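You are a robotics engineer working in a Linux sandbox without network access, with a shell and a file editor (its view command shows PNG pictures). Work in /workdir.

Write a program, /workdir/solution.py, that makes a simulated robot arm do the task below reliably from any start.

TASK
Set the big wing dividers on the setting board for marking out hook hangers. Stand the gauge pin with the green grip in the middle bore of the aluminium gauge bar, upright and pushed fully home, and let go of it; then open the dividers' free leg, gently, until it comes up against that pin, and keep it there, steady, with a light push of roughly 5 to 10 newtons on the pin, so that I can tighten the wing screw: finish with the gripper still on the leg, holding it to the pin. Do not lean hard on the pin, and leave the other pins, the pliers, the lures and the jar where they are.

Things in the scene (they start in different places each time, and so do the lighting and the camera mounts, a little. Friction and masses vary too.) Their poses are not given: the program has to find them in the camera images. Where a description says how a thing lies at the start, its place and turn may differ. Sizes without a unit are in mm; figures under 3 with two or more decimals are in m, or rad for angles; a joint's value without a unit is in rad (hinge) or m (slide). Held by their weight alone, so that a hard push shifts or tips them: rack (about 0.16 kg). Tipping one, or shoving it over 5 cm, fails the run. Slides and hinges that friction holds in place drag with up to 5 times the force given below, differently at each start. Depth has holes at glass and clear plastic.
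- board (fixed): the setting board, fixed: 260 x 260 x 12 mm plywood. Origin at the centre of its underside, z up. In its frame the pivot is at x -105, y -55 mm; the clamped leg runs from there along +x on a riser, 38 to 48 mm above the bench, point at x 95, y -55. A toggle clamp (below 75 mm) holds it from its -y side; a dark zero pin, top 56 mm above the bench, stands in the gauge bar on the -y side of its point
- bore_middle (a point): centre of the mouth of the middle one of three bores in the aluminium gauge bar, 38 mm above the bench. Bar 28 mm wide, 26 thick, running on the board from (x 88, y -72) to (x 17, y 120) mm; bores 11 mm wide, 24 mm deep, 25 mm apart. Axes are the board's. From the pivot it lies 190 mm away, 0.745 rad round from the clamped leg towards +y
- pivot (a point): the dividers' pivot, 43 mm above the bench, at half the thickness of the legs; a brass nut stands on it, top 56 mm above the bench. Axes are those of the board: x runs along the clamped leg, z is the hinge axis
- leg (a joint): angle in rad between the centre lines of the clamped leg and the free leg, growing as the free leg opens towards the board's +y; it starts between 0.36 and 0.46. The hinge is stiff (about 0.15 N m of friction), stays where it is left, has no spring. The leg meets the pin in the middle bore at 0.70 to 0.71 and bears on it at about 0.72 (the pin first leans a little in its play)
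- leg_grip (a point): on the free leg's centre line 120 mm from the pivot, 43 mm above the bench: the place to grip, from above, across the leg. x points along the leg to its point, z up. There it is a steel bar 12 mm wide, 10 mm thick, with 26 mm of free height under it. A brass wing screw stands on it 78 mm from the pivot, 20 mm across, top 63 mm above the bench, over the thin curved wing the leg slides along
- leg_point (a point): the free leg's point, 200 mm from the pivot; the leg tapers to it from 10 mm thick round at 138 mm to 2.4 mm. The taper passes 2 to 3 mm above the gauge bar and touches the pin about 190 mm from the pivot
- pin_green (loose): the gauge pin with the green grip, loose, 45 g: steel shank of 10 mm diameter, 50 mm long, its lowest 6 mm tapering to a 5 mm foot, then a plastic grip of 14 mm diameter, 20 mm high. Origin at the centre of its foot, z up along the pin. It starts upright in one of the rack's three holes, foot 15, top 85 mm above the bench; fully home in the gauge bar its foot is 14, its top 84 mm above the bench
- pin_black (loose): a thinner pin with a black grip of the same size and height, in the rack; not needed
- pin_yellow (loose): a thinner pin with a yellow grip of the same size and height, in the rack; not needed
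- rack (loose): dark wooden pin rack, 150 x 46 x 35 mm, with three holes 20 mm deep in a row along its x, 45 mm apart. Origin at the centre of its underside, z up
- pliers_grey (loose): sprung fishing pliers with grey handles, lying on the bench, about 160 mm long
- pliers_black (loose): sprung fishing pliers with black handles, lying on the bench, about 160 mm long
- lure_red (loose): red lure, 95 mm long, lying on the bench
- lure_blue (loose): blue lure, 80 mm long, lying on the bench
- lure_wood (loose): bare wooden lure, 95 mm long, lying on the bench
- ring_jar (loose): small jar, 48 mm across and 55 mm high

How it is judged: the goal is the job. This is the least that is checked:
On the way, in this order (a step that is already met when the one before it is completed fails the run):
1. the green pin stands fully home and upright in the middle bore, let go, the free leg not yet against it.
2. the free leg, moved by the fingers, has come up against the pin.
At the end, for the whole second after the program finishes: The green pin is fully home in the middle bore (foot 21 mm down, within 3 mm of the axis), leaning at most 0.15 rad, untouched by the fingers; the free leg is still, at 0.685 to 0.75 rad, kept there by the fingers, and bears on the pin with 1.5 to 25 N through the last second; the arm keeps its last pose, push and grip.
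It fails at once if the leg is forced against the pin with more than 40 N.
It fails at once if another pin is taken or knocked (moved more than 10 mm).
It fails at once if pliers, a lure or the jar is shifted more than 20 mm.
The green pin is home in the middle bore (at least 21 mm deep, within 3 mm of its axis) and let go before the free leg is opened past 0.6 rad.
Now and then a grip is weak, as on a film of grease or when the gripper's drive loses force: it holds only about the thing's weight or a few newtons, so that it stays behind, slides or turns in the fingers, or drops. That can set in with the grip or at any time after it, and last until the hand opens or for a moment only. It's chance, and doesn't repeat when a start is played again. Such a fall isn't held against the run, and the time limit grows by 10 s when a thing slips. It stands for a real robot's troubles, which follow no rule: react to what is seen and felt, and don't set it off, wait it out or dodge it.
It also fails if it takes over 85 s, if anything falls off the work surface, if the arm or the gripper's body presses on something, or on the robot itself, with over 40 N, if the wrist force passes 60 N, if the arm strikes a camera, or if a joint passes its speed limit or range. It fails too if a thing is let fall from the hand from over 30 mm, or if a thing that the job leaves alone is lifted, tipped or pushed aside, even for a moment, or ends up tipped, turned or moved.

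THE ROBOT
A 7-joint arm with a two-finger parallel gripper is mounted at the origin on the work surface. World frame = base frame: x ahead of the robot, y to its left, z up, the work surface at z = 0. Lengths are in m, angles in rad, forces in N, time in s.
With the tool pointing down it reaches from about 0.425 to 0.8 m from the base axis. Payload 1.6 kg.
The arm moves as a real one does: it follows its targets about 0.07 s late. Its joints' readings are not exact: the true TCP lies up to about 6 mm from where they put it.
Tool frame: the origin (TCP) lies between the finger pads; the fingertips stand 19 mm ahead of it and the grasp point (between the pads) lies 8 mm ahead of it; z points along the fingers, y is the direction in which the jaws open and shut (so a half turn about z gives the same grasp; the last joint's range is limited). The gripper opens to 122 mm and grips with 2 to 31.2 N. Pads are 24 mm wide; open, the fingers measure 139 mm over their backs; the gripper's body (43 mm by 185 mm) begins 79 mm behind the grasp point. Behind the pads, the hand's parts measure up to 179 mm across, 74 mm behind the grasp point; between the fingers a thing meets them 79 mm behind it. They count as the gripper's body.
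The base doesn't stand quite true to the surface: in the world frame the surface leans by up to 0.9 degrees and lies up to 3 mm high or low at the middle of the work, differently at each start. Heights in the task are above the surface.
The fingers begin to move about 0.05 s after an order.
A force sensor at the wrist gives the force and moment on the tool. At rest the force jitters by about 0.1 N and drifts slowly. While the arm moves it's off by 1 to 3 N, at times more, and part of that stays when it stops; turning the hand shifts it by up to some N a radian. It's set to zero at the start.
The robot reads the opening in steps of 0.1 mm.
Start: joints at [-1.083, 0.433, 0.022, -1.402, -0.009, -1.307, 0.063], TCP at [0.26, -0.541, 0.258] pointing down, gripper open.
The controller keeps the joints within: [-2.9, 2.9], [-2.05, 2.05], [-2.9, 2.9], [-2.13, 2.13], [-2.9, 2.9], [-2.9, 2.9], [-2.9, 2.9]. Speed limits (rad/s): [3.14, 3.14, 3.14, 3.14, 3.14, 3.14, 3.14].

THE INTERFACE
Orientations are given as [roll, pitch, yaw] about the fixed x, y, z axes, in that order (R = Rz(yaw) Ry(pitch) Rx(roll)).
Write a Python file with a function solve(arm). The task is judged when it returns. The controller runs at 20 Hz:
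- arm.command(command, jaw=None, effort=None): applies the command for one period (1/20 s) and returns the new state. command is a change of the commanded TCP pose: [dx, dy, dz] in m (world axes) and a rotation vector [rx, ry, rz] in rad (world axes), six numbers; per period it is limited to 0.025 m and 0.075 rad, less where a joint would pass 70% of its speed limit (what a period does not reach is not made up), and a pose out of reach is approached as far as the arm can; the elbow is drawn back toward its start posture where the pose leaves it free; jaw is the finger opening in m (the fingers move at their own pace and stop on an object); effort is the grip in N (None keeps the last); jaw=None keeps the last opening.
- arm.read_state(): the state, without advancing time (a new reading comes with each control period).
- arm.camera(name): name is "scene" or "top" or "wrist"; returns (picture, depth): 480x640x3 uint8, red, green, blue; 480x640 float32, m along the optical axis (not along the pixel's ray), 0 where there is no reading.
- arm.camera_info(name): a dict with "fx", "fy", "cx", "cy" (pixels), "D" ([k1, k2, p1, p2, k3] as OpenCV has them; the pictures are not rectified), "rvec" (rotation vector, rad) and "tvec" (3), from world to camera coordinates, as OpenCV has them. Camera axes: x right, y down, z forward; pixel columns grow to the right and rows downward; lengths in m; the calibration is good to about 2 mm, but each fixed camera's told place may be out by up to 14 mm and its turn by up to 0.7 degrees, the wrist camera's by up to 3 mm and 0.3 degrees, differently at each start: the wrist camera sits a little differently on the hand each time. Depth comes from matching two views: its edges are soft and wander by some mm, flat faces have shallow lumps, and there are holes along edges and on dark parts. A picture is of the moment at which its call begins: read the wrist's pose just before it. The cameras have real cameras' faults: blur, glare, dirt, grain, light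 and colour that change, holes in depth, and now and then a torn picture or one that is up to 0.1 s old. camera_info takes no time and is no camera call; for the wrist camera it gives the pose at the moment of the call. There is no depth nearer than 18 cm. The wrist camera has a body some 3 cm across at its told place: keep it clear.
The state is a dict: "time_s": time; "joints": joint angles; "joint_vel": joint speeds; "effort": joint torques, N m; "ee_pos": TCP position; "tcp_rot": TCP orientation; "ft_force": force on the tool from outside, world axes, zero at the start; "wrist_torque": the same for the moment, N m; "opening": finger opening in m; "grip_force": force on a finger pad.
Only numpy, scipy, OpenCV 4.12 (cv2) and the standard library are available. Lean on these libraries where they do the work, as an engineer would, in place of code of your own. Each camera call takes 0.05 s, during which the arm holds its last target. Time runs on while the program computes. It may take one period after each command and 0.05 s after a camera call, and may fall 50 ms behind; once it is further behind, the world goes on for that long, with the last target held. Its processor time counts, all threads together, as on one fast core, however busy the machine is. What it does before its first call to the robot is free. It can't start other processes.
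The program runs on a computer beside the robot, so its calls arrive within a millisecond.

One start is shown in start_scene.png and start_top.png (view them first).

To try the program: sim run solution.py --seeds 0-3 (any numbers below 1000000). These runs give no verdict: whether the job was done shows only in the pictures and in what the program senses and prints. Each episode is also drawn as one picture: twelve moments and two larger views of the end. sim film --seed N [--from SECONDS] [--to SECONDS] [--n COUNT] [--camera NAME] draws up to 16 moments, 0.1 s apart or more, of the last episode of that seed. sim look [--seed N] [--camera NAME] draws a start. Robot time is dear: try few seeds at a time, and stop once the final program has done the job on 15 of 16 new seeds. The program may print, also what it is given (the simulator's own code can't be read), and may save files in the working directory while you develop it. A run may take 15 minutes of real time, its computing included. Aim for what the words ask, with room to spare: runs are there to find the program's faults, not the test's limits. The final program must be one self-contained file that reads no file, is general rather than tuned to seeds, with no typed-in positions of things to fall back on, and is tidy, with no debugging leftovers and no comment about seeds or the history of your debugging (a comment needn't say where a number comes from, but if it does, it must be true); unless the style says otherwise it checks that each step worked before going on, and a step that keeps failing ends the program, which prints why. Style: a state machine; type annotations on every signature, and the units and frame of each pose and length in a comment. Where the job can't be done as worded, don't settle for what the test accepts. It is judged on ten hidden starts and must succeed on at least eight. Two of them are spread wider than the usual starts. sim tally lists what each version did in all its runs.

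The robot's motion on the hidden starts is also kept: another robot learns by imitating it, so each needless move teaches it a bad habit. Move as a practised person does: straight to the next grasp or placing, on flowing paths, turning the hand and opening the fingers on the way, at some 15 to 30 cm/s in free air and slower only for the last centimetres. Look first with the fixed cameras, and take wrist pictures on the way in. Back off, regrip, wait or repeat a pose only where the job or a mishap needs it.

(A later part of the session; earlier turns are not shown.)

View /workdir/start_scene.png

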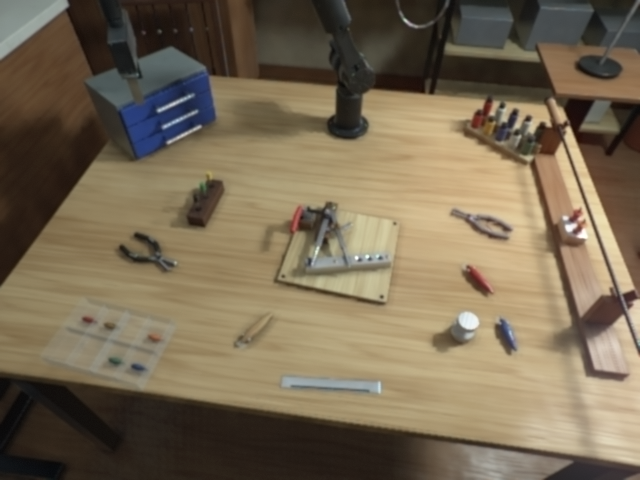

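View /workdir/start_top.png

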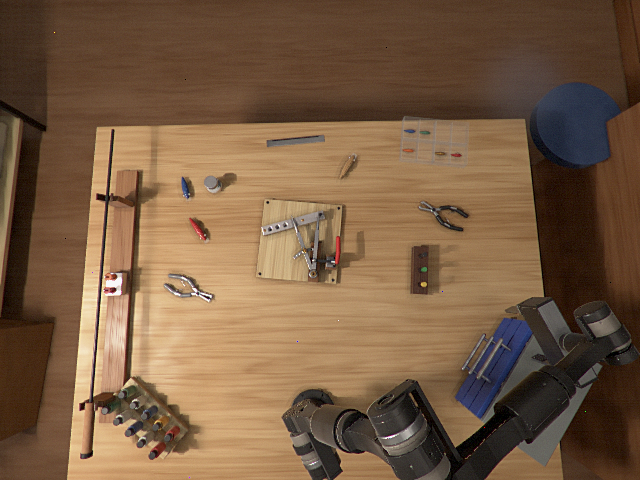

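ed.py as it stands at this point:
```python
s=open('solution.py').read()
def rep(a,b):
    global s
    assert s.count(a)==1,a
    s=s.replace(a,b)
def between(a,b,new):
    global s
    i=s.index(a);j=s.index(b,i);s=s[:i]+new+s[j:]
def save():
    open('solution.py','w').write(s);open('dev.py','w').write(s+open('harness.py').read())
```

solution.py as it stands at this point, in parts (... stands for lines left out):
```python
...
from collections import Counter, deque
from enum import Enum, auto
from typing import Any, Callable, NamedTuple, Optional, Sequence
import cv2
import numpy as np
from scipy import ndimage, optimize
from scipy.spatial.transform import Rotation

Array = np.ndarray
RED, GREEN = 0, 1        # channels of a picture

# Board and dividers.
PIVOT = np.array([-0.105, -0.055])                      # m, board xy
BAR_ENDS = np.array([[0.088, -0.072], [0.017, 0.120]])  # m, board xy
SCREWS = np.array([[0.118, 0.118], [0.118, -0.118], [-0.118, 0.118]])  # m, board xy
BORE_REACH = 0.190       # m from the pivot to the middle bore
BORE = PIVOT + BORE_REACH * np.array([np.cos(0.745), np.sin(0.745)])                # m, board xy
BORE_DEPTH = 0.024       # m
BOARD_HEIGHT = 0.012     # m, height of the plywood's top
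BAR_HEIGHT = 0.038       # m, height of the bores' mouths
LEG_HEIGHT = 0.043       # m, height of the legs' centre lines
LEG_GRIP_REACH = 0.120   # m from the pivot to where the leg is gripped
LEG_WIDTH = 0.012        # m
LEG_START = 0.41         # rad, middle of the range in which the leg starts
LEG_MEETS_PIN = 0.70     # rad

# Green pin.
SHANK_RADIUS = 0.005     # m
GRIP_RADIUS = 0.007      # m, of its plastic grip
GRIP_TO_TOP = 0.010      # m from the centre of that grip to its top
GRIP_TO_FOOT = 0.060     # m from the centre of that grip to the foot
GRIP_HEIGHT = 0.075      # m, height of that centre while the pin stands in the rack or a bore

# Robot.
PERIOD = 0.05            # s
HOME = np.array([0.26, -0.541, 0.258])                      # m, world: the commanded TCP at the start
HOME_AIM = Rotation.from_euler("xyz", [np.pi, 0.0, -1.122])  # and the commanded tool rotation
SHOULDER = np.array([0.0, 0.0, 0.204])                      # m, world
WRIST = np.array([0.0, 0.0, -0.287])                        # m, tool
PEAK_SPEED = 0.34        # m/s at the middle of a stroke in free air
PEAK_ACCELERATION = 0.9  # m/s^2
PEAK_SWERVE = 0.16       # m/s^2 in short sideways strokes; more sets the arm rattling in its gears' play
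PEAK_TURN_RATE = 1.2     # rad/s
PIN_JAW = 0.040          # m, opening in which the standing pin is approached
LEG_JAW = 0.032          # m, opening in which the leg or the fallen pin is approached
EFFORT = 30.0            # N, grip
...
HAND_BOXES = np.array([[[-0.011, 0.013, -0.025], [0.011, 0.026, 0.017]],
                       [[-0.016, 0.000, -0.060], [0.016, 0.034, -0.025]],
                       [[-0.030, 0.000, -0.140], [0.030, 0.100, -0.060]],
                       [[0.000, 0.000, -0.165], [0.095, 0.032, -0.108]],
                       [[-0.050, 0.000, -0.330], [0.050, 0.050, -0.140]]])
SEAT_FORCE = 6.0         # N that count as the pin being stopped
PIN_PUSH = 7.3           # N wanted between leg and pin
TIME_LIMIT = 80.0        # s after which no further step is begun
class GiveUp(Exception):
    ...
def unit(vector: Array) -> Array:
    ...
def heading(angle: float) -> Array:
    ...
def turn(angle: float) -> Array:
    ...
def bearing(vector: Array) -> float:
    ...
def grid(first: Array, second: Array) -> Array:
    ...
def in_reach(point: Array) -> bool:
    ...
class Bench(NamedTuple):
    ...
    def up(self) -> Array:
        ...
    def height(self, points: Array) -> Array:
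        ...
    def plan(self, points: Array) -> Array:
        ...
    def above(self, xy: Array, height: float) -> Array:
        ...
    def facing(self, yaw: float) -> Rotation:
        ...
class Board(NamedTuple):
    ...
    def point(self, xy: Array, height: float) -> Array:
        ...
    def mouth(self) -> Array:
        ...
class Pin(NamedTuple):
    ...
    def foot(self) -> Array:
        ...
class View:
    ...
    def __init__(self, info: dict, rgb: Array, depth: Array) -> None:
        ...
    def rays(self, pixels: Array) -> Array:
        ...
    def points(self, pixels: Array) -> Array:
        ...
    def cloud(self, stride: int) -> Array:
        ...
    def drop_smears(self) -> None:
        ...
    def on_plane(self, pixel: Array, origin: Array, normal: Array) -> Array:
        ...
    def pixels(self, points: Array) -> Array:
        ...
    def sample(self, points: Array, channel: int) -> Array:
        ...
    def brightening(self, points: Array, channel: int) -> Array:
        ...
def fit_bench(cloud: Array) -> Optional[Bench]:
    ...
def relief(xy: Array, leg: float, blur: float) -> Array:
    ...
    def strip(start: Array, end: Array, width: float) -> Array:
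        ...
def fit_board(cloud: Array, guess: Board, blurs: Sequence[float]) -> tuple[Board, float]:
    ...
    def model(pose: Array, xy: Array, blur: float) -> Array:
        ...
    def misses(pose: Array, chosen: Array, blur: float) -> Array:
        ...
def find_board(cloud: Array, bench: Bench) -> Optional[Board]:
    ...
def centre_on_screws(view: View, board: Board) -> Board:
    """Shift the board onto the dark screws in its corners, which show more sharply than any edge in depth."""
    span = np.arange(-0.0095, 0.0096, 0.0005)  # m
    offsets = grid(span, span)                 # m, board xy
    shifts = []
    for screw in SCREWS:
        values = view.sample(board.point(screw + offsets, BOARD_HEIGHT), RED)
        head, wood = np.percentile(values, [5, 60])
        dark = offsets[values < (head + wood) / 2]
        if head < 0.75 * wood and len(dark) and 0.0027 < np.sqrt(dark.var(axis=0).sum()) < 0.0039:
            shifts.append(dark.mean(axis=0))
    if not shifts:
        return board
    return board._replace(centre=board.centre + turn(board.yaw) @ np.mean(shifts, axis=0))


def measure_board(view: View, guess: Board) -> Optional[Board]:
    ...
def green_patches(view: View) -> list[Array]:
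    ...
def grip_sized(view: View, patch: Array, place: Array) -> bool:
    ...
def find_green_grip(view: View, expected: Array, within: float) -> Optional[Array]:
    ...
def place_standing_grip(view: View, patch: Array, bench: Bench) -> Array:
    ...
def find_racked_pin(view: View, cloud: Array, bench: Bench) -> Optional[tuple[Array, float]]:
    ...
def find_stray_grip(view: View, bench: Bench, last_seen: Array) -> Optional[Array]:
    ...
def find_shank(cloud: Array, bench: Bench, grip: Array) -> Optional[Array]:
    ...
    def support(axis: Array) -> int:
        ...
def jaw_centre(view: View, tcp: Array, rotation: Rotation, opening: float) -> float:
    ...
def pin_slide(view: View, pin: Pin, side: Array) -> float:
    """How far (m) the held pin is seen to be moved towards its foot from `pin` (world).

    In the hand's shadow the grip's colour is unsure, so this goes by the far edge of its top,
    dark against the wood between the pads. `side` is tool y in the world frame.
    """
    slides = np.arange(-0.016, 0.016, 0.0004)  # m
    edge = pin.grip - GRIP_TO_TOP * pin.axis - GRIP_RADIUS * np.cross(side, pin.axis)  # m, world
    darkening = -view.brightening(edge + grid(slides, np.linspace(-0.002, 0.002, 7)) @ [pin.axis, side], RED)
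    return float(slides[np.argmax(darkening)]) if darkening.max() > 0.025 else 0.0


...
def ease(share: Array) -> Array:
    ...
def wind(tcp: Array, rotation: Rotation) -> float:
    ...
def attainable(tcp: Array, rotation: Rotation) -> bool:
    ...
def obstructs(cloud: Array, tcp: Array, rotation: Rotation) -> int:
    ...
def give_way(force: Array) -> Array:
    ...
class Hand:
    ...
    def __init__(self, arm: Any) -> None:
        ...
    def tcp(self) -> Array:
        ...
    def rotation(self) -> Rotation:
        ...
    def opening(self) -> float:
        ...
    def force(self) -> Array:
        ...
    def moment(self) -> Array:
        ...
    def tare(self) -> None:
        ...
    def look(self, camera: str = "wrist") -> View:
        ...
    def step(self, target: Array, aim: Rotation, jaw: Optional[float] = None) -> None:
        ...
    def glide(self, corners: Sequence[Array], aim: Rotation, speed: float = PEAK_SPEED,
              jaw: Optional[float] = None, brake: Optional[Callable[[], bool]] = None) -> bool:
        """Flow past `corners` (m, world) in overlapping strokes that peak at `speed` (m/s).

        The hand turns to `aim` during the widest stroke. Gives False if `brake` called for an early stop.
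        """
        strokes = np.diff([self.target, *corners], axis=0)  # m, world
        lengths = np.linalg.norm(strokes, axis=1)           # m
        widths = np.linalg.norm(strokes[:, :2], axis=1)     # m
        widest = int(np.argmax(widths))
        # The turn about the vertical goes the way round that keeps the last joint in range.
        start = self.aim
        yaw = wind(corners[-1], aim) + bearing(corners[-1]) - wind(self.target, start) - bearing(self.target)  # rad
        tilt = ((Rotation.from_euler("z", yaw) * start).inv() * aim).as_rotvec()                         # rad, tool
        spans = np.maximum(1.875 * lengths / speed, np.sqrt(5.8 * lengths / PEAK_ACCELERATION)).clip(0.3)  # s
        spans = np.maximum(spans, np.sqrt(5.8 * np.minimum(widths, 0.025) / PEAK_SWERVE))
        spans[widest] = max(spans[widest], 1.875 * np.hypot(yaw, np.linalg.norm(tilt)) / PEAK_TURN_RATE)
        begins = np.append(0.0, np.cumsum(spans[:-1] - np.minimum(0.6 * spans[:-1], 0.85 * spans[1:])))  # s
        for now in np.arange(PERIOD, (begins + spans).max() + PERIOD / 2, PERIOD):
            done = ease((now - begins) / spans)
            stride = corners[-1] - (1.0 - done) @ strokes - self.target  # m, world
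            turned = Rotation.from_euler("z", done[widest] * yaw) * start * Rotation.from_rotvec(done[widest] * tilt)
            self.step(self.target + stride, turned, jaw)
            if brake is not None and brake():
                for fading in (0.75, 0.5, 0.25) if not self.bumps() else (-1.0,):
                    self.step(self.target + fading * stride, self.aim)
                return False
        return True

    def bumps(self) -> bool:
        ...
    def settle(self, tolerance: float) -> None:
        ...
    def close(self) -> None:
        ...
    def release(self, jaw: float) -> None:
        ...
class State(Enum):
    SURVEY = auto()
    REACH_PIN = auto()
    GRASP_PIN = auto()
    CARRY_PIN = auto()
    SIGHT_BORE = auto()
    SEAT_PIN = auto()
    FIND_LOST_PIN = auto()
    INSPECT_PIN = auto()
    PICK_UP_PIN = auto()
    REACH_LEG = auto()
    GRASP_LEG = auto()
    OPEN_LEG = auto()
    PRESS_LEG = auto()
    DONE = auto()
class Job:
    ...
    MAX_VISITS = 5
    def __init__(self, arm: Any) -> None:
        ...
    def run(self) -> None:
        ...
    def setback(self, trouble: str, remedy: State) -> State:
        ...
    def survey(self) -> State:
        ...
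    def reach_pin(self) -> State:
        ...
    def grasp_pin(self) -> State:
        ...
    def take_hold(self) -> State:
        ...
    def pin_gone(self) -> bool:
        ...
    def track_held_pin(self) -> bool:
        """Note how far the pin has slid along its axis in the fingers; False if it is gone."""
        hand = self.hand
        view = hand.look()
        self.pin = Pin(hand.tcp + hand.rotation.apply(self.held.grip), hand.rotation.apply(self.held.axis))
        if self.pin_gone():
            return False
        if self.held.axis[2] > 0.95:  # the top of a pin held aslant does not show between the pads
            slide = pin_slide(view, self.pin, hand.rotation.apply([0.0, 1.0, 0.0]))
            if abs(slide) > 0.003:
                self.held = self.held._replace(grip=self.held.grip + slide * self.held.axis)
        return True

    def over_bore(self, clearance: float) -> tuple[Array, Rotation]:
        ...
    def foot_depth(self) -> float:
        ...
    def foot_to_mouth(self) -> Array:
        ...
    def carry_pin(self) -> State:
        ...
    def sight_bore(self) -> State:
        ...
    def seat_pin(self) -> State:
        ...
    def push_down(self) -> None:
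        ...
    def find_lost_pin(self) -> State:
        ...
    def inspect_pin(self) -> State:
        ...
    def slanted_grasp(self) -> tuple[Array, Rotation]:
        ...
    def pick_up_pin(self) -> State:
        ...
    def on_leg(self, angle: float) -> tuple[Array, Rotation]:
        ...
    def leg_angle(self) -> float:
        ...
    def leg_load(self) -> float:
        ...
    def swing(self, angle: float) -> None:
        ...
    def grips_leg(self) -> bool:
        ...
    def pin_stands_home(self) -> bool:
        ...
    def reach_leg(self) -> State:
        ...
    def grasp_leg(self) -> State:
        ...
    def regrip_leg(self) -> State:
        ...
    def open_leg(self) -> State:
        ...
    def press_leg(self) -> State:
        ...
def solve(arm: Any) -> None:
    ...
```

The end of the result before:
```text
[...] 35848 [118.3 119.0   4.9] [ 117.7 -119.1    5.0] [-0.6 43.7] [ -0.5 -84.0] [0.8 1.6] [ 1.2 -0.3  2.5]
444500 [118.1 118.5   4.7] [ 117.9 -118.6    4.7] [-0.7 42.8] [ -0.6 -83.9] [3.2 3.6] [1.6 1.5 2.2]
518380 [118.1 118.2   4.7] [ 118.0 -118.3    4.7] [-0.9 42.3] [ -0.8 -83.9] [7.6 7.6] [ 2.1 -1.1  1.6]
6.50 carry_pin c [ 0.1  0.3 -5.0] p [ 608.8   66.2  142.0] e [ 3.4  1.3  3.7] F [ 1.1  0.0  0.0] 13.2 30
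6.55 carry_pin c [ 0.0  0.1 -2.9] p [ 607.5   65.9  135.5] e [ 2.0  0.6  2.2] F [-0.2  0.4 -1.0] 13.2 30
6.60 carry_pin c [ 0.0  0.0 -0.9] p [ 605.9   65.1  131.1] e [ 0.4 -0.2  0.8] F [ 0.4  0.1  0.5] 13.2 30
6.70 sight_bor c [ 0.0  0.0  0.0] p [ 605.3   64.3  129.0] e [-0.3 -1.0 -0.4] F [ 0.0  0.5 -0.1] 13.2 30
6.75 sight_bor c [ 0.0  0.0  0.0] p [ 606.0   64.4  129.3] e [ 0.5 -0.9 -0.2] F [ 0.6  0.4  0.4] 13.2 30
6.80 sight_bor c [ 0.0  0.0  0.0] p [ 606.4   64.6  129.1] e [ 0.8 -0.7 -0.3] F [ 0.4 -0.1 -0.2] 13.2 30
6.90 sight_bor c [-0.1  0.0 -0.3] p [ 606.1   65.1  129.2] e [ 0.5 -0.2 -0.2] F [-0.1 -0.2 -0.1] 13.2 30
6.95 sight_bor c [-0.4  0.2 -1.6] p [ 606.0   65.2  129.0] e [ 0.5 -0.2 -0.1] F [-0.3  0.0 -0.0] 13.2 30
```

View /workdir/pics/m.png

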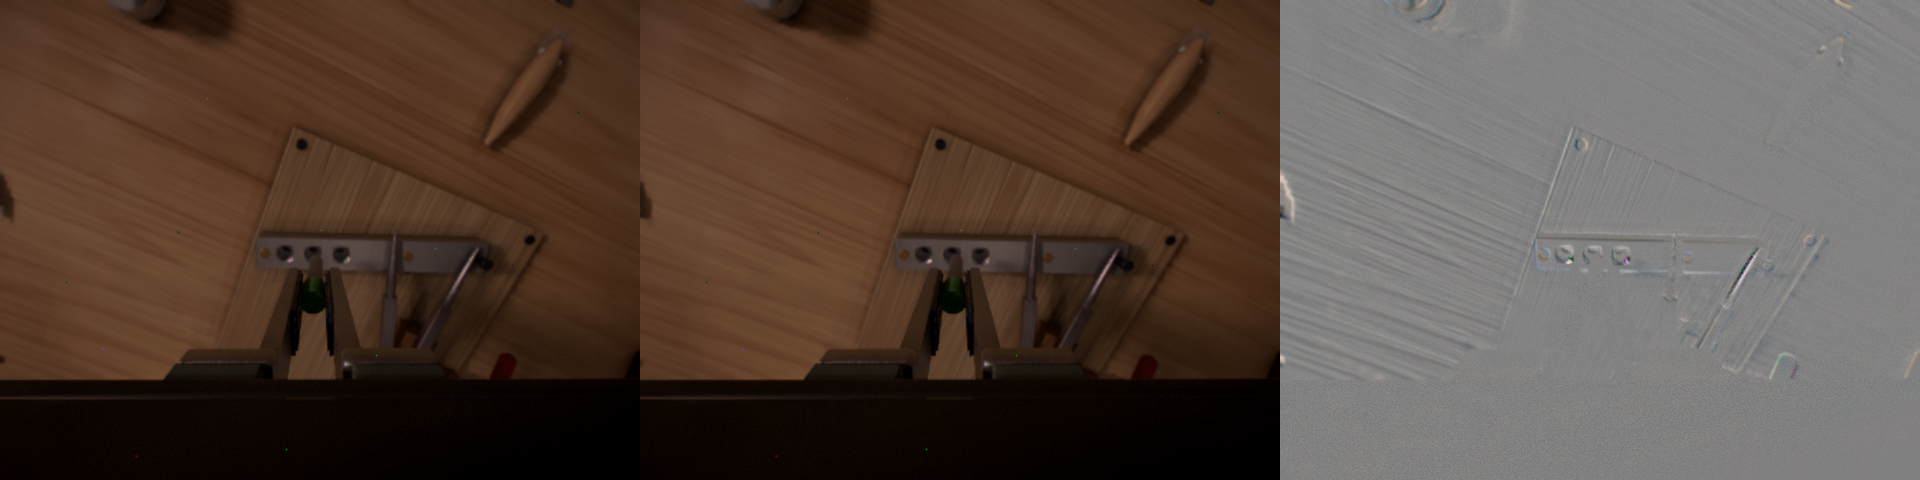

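```bash
cd /workdir; python3 - <<'E'
from ed import *
rep(", [-0.118, 0.118]])  # m, board xy","])   # m, board xy: the two screws beyond the bar")
rep('''    if not shifts:
        return board
''','''    if not shifts or np.ptp(shifts, axis=0).max() > 0.004:
        return board
''')
rep("dark screws in its corners","dark screws in its far corners")
rep("GRIP_RADIUS * np.cross(side, pin.axis)","TOP_RADIUS * np.cross(side, pin.axis)")
rep("GRIP_TO_TOP = ","TOP_RADIUS = 0.006       # m, of that grip's top as it shows, blurred, against bright wood\nGRIP_TO_TOP = ")
between("            if abs(slide) > 0.003","        return True",'''            # A small shift in the picture is as likely one across the pads, which looks the same.
            across = 0.6 * np.clip(slide, -0.005, 0.005)  # m of the apparent slide
            shift = (slide - across) * self.held.axis + [0.6 * across, 0.0, 0.0]  # m, tool
            self.held = self.held._replace(grip=self.held.grip + shift)
''')
save()
E
cat > inj.py <<'E'

def INJECT(s,jaw,effort):
    m=s.mem;m[s.tag]=m.get(s.tag,0)+1
    if s.tag=='carry_pin' and DROP<=m[s.tag]<DROP+5: m['d']=1; return .02,effort
    if m.pop('d',0) and jaw is None: return 0.,effort
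    if s.tag in('open_leg','press_leg') and WEAK and s.job.visits[State.GRASP_LEG]==1: return jaw,2.
    return jaw,effort
E
sim run dev.py --seeds 4,6,8,9; (cat dev.py inj.py; echo "DROP=24;WEAK=1") > dev2.py; sim run dev2.py --seeds 10-12
```

```text
seed 4: ran (17.95 s)
  peaks (forces smoothed over 0.04 s; joint_speed as a share of its limit): {'wrist_N': 10.06, 'joint_speed': 0.3}
  printed:
    key 205729
    5.25 grasp_pin F1.6 open 13.1 g30 held [0.7424 0.7    2.4735] [0. 0. 1.] jaw 0.7
    slide -0.8 slide -3.6 9.70 seat_pin F6.9 open 13.0 g30 held [-0.8417  0.7     0.7135] foot-mouth [ -0.9537   0.0649 -26.2351] leg 0.416
    11.05 reach_leg F7.7 open 32.0 g0 
    12.15 grasp_leg F1.7 open 11.9 g30 ang 0.423 load 0.5 drag 0.0
    14.20 open_leg F10.6 open 12.0 g30 ang 0.722 load 4.3 drag 0.8
    the leg is held against the pin with about 7.5 N
    15.50 press_leg F8.7 open 12.3 g31 ang 0.727 load 7.9 drag 0.8
    after [7.8141 0.7272] [8.0091 0.7275]
seed 6: ran (16.4 s)
  peaks (forces smoothed over 0.04 s; joint_speed as a share of its limit): {'wrist_N': 11.13, 'joint_speed': 0.22}
  printed:
    key 518380
    3.85 grasp_pin F2.0 open 13.2 g30 held [0.5228 1.7    1.8423] [-0.0011  0.      1.    ] jaw 1.7
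    slide 2.0 slide -0.0 8.65 seat_pin F7.6 open 13.2 g30 held [1.2419 1.7    2.6423] foot-mouth [ -0.2749   0.2709 -25.1202] leg 0.454
    10.00 reach_leg F8.5 open 32.0 g0 
    11.10 grasp_leg F1.6 open 11.9 g30 ang 0.462 load -0.3 drag 0.0
    12.85 open_leg F10.5 open 11.9 g30 ang 0.717 load 4.2 drag 1.0
    the leg is held against the pin with about 7.1 N
    13.95 press_leg F10.1 open 12.1 g31 ang 0.720 load 7.6 drag 1.0
    after [7.1583 0.7203] [8.2045 0.7213]
seed 8: ran (16.25 s)
  peaks (forces smoothed over 0.04 s; joint_speed as a share of its limit): {'wrist_N': 16.1, 'joint_speed': 0.16}
  printed:
    key 633540
    3.55 grasp_pin F2.6 open 13.2 g30 held [ 0.2944 -0.4     2.7976] [-0.0004 -0.      1.    ] jaw -0.4
    slide 1.6 slide -0.0 8.65 seat_pin F6.6 open 13.2 g30 held [ 0.8701 -0.4     3.4376] foot-mouth [ -0.0092   0.2026 -24.7799] leg 0.444
    10.00 reach_leg F8.4 open 32.0 g0 
    11.10 grasp_leg F2.7 open 11.9 g30 ang 0.450 load 0.3 drag 0.0
    12.75 open_leg F8.8 open 11.9 g30 ang 0.717 load 6.3 drag 3.5
    the leg is held against the pin with about 7.0 N
    13.80 press_leg F8.7 open 12.1 g31 ang 0.720 load 8.8 drag 3.5
    after [8.8039 0.7199] [10.1451  0.7212]
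seed 9: ran (16.5 s)
  peaks (forces smoothed over 0.04 s; joint_speed as a share of its limit): {'wrist_N': 16.71, 'joint_speed': 0.27}
  printed:
    key 110600
    3.95 grasp_pin F2.0 open 13.1 g30 held [0.8937 0.     2.435 ] [0.0009 0.     1.    ] jaw 0.0
    slide 0.4 slide 0.4 8.50 seat_pin F8.3 open 13.1 g30 held [1.182 0.    2.755] foot-mouth [ -0.8635   1.8139 -24.4122] leg 0.432
    9.85 reach_leg F9.5 open 32.0 g0 
    10.95 grasp_leg F3.3 open 11.9 g30 ang 0.455 load 2.1 drag 0.0
    13.25 open_leg F10.0 open 12.1 g31 ang 0.739 load 4.8 drag 2.1
    the leg is held against the pin with about 8.0 N
    14.05 press_leg F9.1 open 12.4 g31 ang 0.744 load 9.1 drag 2.1
    after [9.1297 0.7439] [10.9457  0.7454]
seed 4 drawn, picture: /workdir/pics/film_21_4.png
seed 6 drawn, picture: /workdir/pics/film_21_6.png
seed 8 drawn, picture: /workdir/pics/film_21_8.png
seed 9 drawn, picture: /workdir/pics/film_21_9.png
4 run
seed 10: ran (8.85 s, 0.15 s of it while the program computed)
  peaks (forces smoothed over 0.04 s; joint_speed as a share of its limit): {'wrist_N': 2.58, 'joint_speed': 0.17}
  printed:
    key 526624
    3.60 grasp_pin F1.9 open 13.1 g30 held [ 1.0259 -0.9     2.204 ] [0.0008 0.     1.    ] jaw -0.9
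    the pin slipped out of the fingers; going to FIND_LOST_PIN
    5.65 find_lost_pin F1.1 open 32.0 g0 
    STOPPED the fallen pin lies where the fingers cannot get at it
seed 11: ran (29.72 s, 0.17 s of it while the program computed)
  peaks (forces smoothed over 0.04 s; joint_speed as a share of its limit): {'wrist_N': 10.66, 'joint_speed': 0.56}
  printed:
    key 139292
    4.36 grasp_pin F2.3 open 13.1 g30 held [0.3155 1.6    2.2639] [0.0007 0.     1.    ] jaw 1.6
    the pin slipped out of the fingers; going to FIND_LOST_PIN
    6.41 find_lost_pin F1.3 open 32.0 g0 
    13.47 pick_up_pin F4.1 open 13.2 g32 held [-5.2509  1.6    14.5048] [ 0.8919 -0.      0.4523] jaw 1.6
    18.77 seat_pin F7.1 open 13.2 g30 held [-5.2509  1.6    14.5048] foot-mouth [ -0.5483  -1.1939 -24.7803] leg 0.389
    21.27 reach_leg F7.1 open 32.0 g0 
    22.37 grasp_leg F2.0 open 11.9 g30 ang 0.382 load -0.1 drag 0.0
    the grip on the leg gave way; going to GRASP_LEG
    22.97 open_leg F5.7 open 31.1 g1 ang 0.456 load -0.2 drag 0.0
    24.07 grasp_leg F4.0 open 11.9 g30 ang 0.383 load 1.1 drag 0.0
    26.02 open_leg F5.3 open 11.9 g30 ang 0.717 load 5.5 drag 3.0
    the leg is held against the pin with about 7.2 N
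    27.27 press_leg F7.8 open 12.3 g31 ang 0.721 load 8.7 drag 3.0
    after [8.7679 0.7215] [9.2299 0.7221]
seed 12: ran (8.66 s, 0.16 s of it while the program computed)
  peaks (forces smoothed over 0.04 s; joint_speed as a share of its limit): {'wrist_N': 2.75, 'joint_speed': 0.23}
  printed:
    key 307040
    3.75 grasp_pin F1.6 open 13.2 g30 held [0.5703 1.2    2.1494] [-0.0002 -0.      1.    ] jaw 1.2
    the pin slipped out of the fingers; going to FIND_LOST_PIN
    5.80 find_lost_pin F1.1 open 32.0 g0 
    STOPPED the fallen pin lies where the fingers cannot get at it
seed 10 drawn, picture: /workdir/pics/film_24_10.png
seed 11 drawn, picture: /workdir/pics/film_24_11.png
seed 12 drawn, picture: /workdir/pics/film_24_12.png
3 run
```

```bash
cd /workdir; cat > v8.py <<'E'
from solution import *
import pickle,glob,sys
np.set_printoptions(precision=3,suppress=True,linewidth=170)
ims=[]
for k in sys.argv[1:]:
    log,pics=pickle.load(open(f'd/r_{k}.pkl','rb'))
    p=[p for p in pics if p[0]=='inspect_pin'][-1];v=View(*p[3:]);b=fit_bench(v.cloud(6));g=find_stray_grip(v,b,p[2]['ee_pos']);v.drop_smears();C=v.cloud(1);ax=find_shank(C,b,g)
    print(k,g,b.height(g),ax)
    im=np.clip(p[4][...,::-1]*(200/np.percentile(p[4],98)),0,255).astype('u1')
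    if ax is not None:
        a,c=v.pixels(np.array([g,g+.06*ax])).astype(int);cv2.line(im,a,c,(255,0,255))
        up=b.up;side=unit(np.cross(ax,up));A=C[b.height(C)>.004][::3]
        for lean in (.5,.65,.8,.95,1.1,1.25):
            f=np.cos(lean)*ax+np.sin(lean)*np.cross(ax,side)
            for ac in(side,-side):
                aim=Rotation.from_matrix(np.column_stack([np.cross(ac,f),ac,f]));sp=g-aim.apply([np.sign(aim.inv().apply(-up)[0])*.0045,0,.0145])
                print(lean,'%.2f %.2f'%(np.linalg.norm(sp+aim.apply(WRIST)-SHOULDER),wind(sp,aim)),obstructs(A,sp+.003*up,aim),end=' | ')
            print()
    ims.append(im)
cv2.imwrite('pics/m.png',np.hstack(ims))
E
python3 v8.py 526624 139292 307040
cat > v9.py <<'E'
from solution import *
import pickle,glob
for f in sorted(glob.glob('d/r_*'))+glob.glob('d/f_*'):
    o=pickle.load(open(f,'rb'));print(f[2:-4],end=' ')
    pics=o[1] if '/r_' in f else [('carry_pin','wrist',o['s'],*o['wrist'])]
    for p in [p for p in pics if p[0] in('grasp_pin','carry_pin','sight_bore','reach_leg')][:4]:
        v=View(*p[3:]);s=p[2];R=Rotation.from_euler('xyz',s['tcp_rot']);across=np.arange(-40,41)*.0002;print('|',p[0][:3],end=' ')
        for side in(-1,1):
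            yz=grid(side*(s['opening']/2+.0015)+across,np.linspace(-.025,0,20));br=side*v.brightening(np.insert(yz,0,.012,axis=-1)@R.as_matrix().T+s['ee_pos'],GREEN)*(abs(across)<.0055)
            print('%4.1f(%.2f)'%(across[br.argmax()]*1e3,br.max()),end=' ')
    print()
E
python3 v9.py
```

View /workdir/pics/m.png

```text
526624 [ 0.588 -0.05   0.018] 0.01914807193067781 [ 0.59   0.806 -0.05 ]
0.5 0.51 1.04 1926 | 0.5 0.51 -2.10 2285 | 
0.65 0.51 1.03 478 | 0.65 0.51 -2.11 681 | 
0.8 0.52 1.03 220 | 0.8 0.52 -2.11 249 | 
0.95 0.53 1.03 131 | 0.95 0.53 -2.11 131 | 
1.1 0.55 1.03 90 | 1.1 0.55 -2.12 90 | 
1.25 0.57 1.02 84 | 1.25 0.57 -2.12 84 | 
139292 [ 0.57  -0.221  0.006] 0.009401205998869601 [0.061 0.982 0.179]
0.5 0.75 1.90 3993 | 0.5 0.75 -1.24 4336 | 
0.65 0.74 1.90 1722 | 0.65 0.74 -1.25 1917 | 
0.8 0.72 1.89 113 | 0.8 0.72 -1.25 119 | 
0.95 0.71 1.89 46 | 0.95 0.71 -1.25 48 | 
1.1 0.69 1.89 0 | 1.1 0.69 -1.26 0 | 
1.25 0.67 1.88 0 | 1.25 0.67 -1.26 0 | 
307040 [0.577 0.03  0.023] 0.019589629317895624 [ 0.009 -0.999 -0.05 ]
0.5 0.64 -1.63 557 | 0.5 0.64 1.51 1408 | 
0.65 0.63 -1.63 215 | 0.65 0.63 1.51 365 | 
0.8 0.62 -1.62 186 | 0.8 0.62 1.52 186 | 
0.95 0.61 -1.62 167 | 0.95 0.61 1.52 167 | 
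1.1 0.60 -1.62 132 | 1.1 0.60 1.52 132 | 
1.25 0.60 -1.61 96 | 1.25 0.60 1.53 96 | 
r_110600 | gra -4.8(0.05)  2.2(0.04) | car -5.2(0.04)  2.8(0.04) | sig -5.2(0.03)  2.8(0.04) | rea  1.2(0.03)  2.4(0.03) 
r_139292 | gra  2.0(0.04)  1.2(0.05) | car  1.4(0.04)  1.8(0.04) | car  1.0(0.05)  2.0(0.05) | sig  1.0(0.05)  2.0(0.05) 
r_205729 | gra  0.0(0.04)  1.4(0.05) | car -0.4(0.05)  1.6(0.06) | sig -0.4(0.06)  1.6(0.06) | rea -0.2(0.04)  1.4(0.05) 
r_247388 | gra  0.0(0.08)  2.6(0.09) | car  0.0(0.06)  2.6(0.07) | sig  0.0(0.06)  2.6(0.07) | rea  0.0(0.04)  2.6(0.06) 
r_307040 | gra  1.2(0.05)  1.2(0.06) | car -0.6(0.04)  1.4(0.05) 
r_310281 | gra  0.2(0.05)  1.2(0.06) | car -0.2(0.06)  1.6(0.07) | sig -0.2(0.06)  1.6(0.07) | rea  0.2(0.05)  1.4(0.06) 
r_320143 | gra -4.2(0.04)  1.4(0.04) | car -4.6(0.05)  2.4(0.05) | sig -4.8(0.04)  2.4(0.05) | sig -4.8(0.05)  2.4(0.05) 
r_332704 | gra -0.6(0.05)  0.2(0.06) | car -1.0(0.06)  0.6(0.07) | sig -1.0(0.06)  0.6(0.07) | rea -0.6(0.05)  0.4(0.06) 
r_35848 | gra  0.2(0.05) -1.2(0.07) | car -2.0(0.06) -0.4(0.06) | sig -2.0(0.05) -0.4(0.06) | rea -1.4(0.05) -0.8(0.06) 
r_444500 | gra  1.6(0.04)  1.0(0.04) | car -5.0(0.05)  1.8(0.04) | sig -5.0(0.05)  1.8(0.04) | rea -4.6(0.03)  1.2(0.02) 
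r_518380 | gra  1.2(0.04)  2.2(0.04) | car  0.8(0.05)  2.4(0.06) | sig -5.2(0.05)  2.4(0.06) | rea -5.0(0.04)  2.2(0.05) 
r_526624 | gra -0.6(0.05) -1.2(0.05) | car -1.4(0.04) -0.6(0.04) 
r_633540 | gra -0.6(0.05) -0.2(0.04) | car -1.2(0.05)  0.4(0.06) | sig -1.2(0.05)  0.4(0.06) | rea -0.6(0.04)  0.0(0.05) 
f_35848 | car -4.8(0.05) -3.0(0.07) 
f_320143 | car -2.4(0.03) -0.2(0.02)
```

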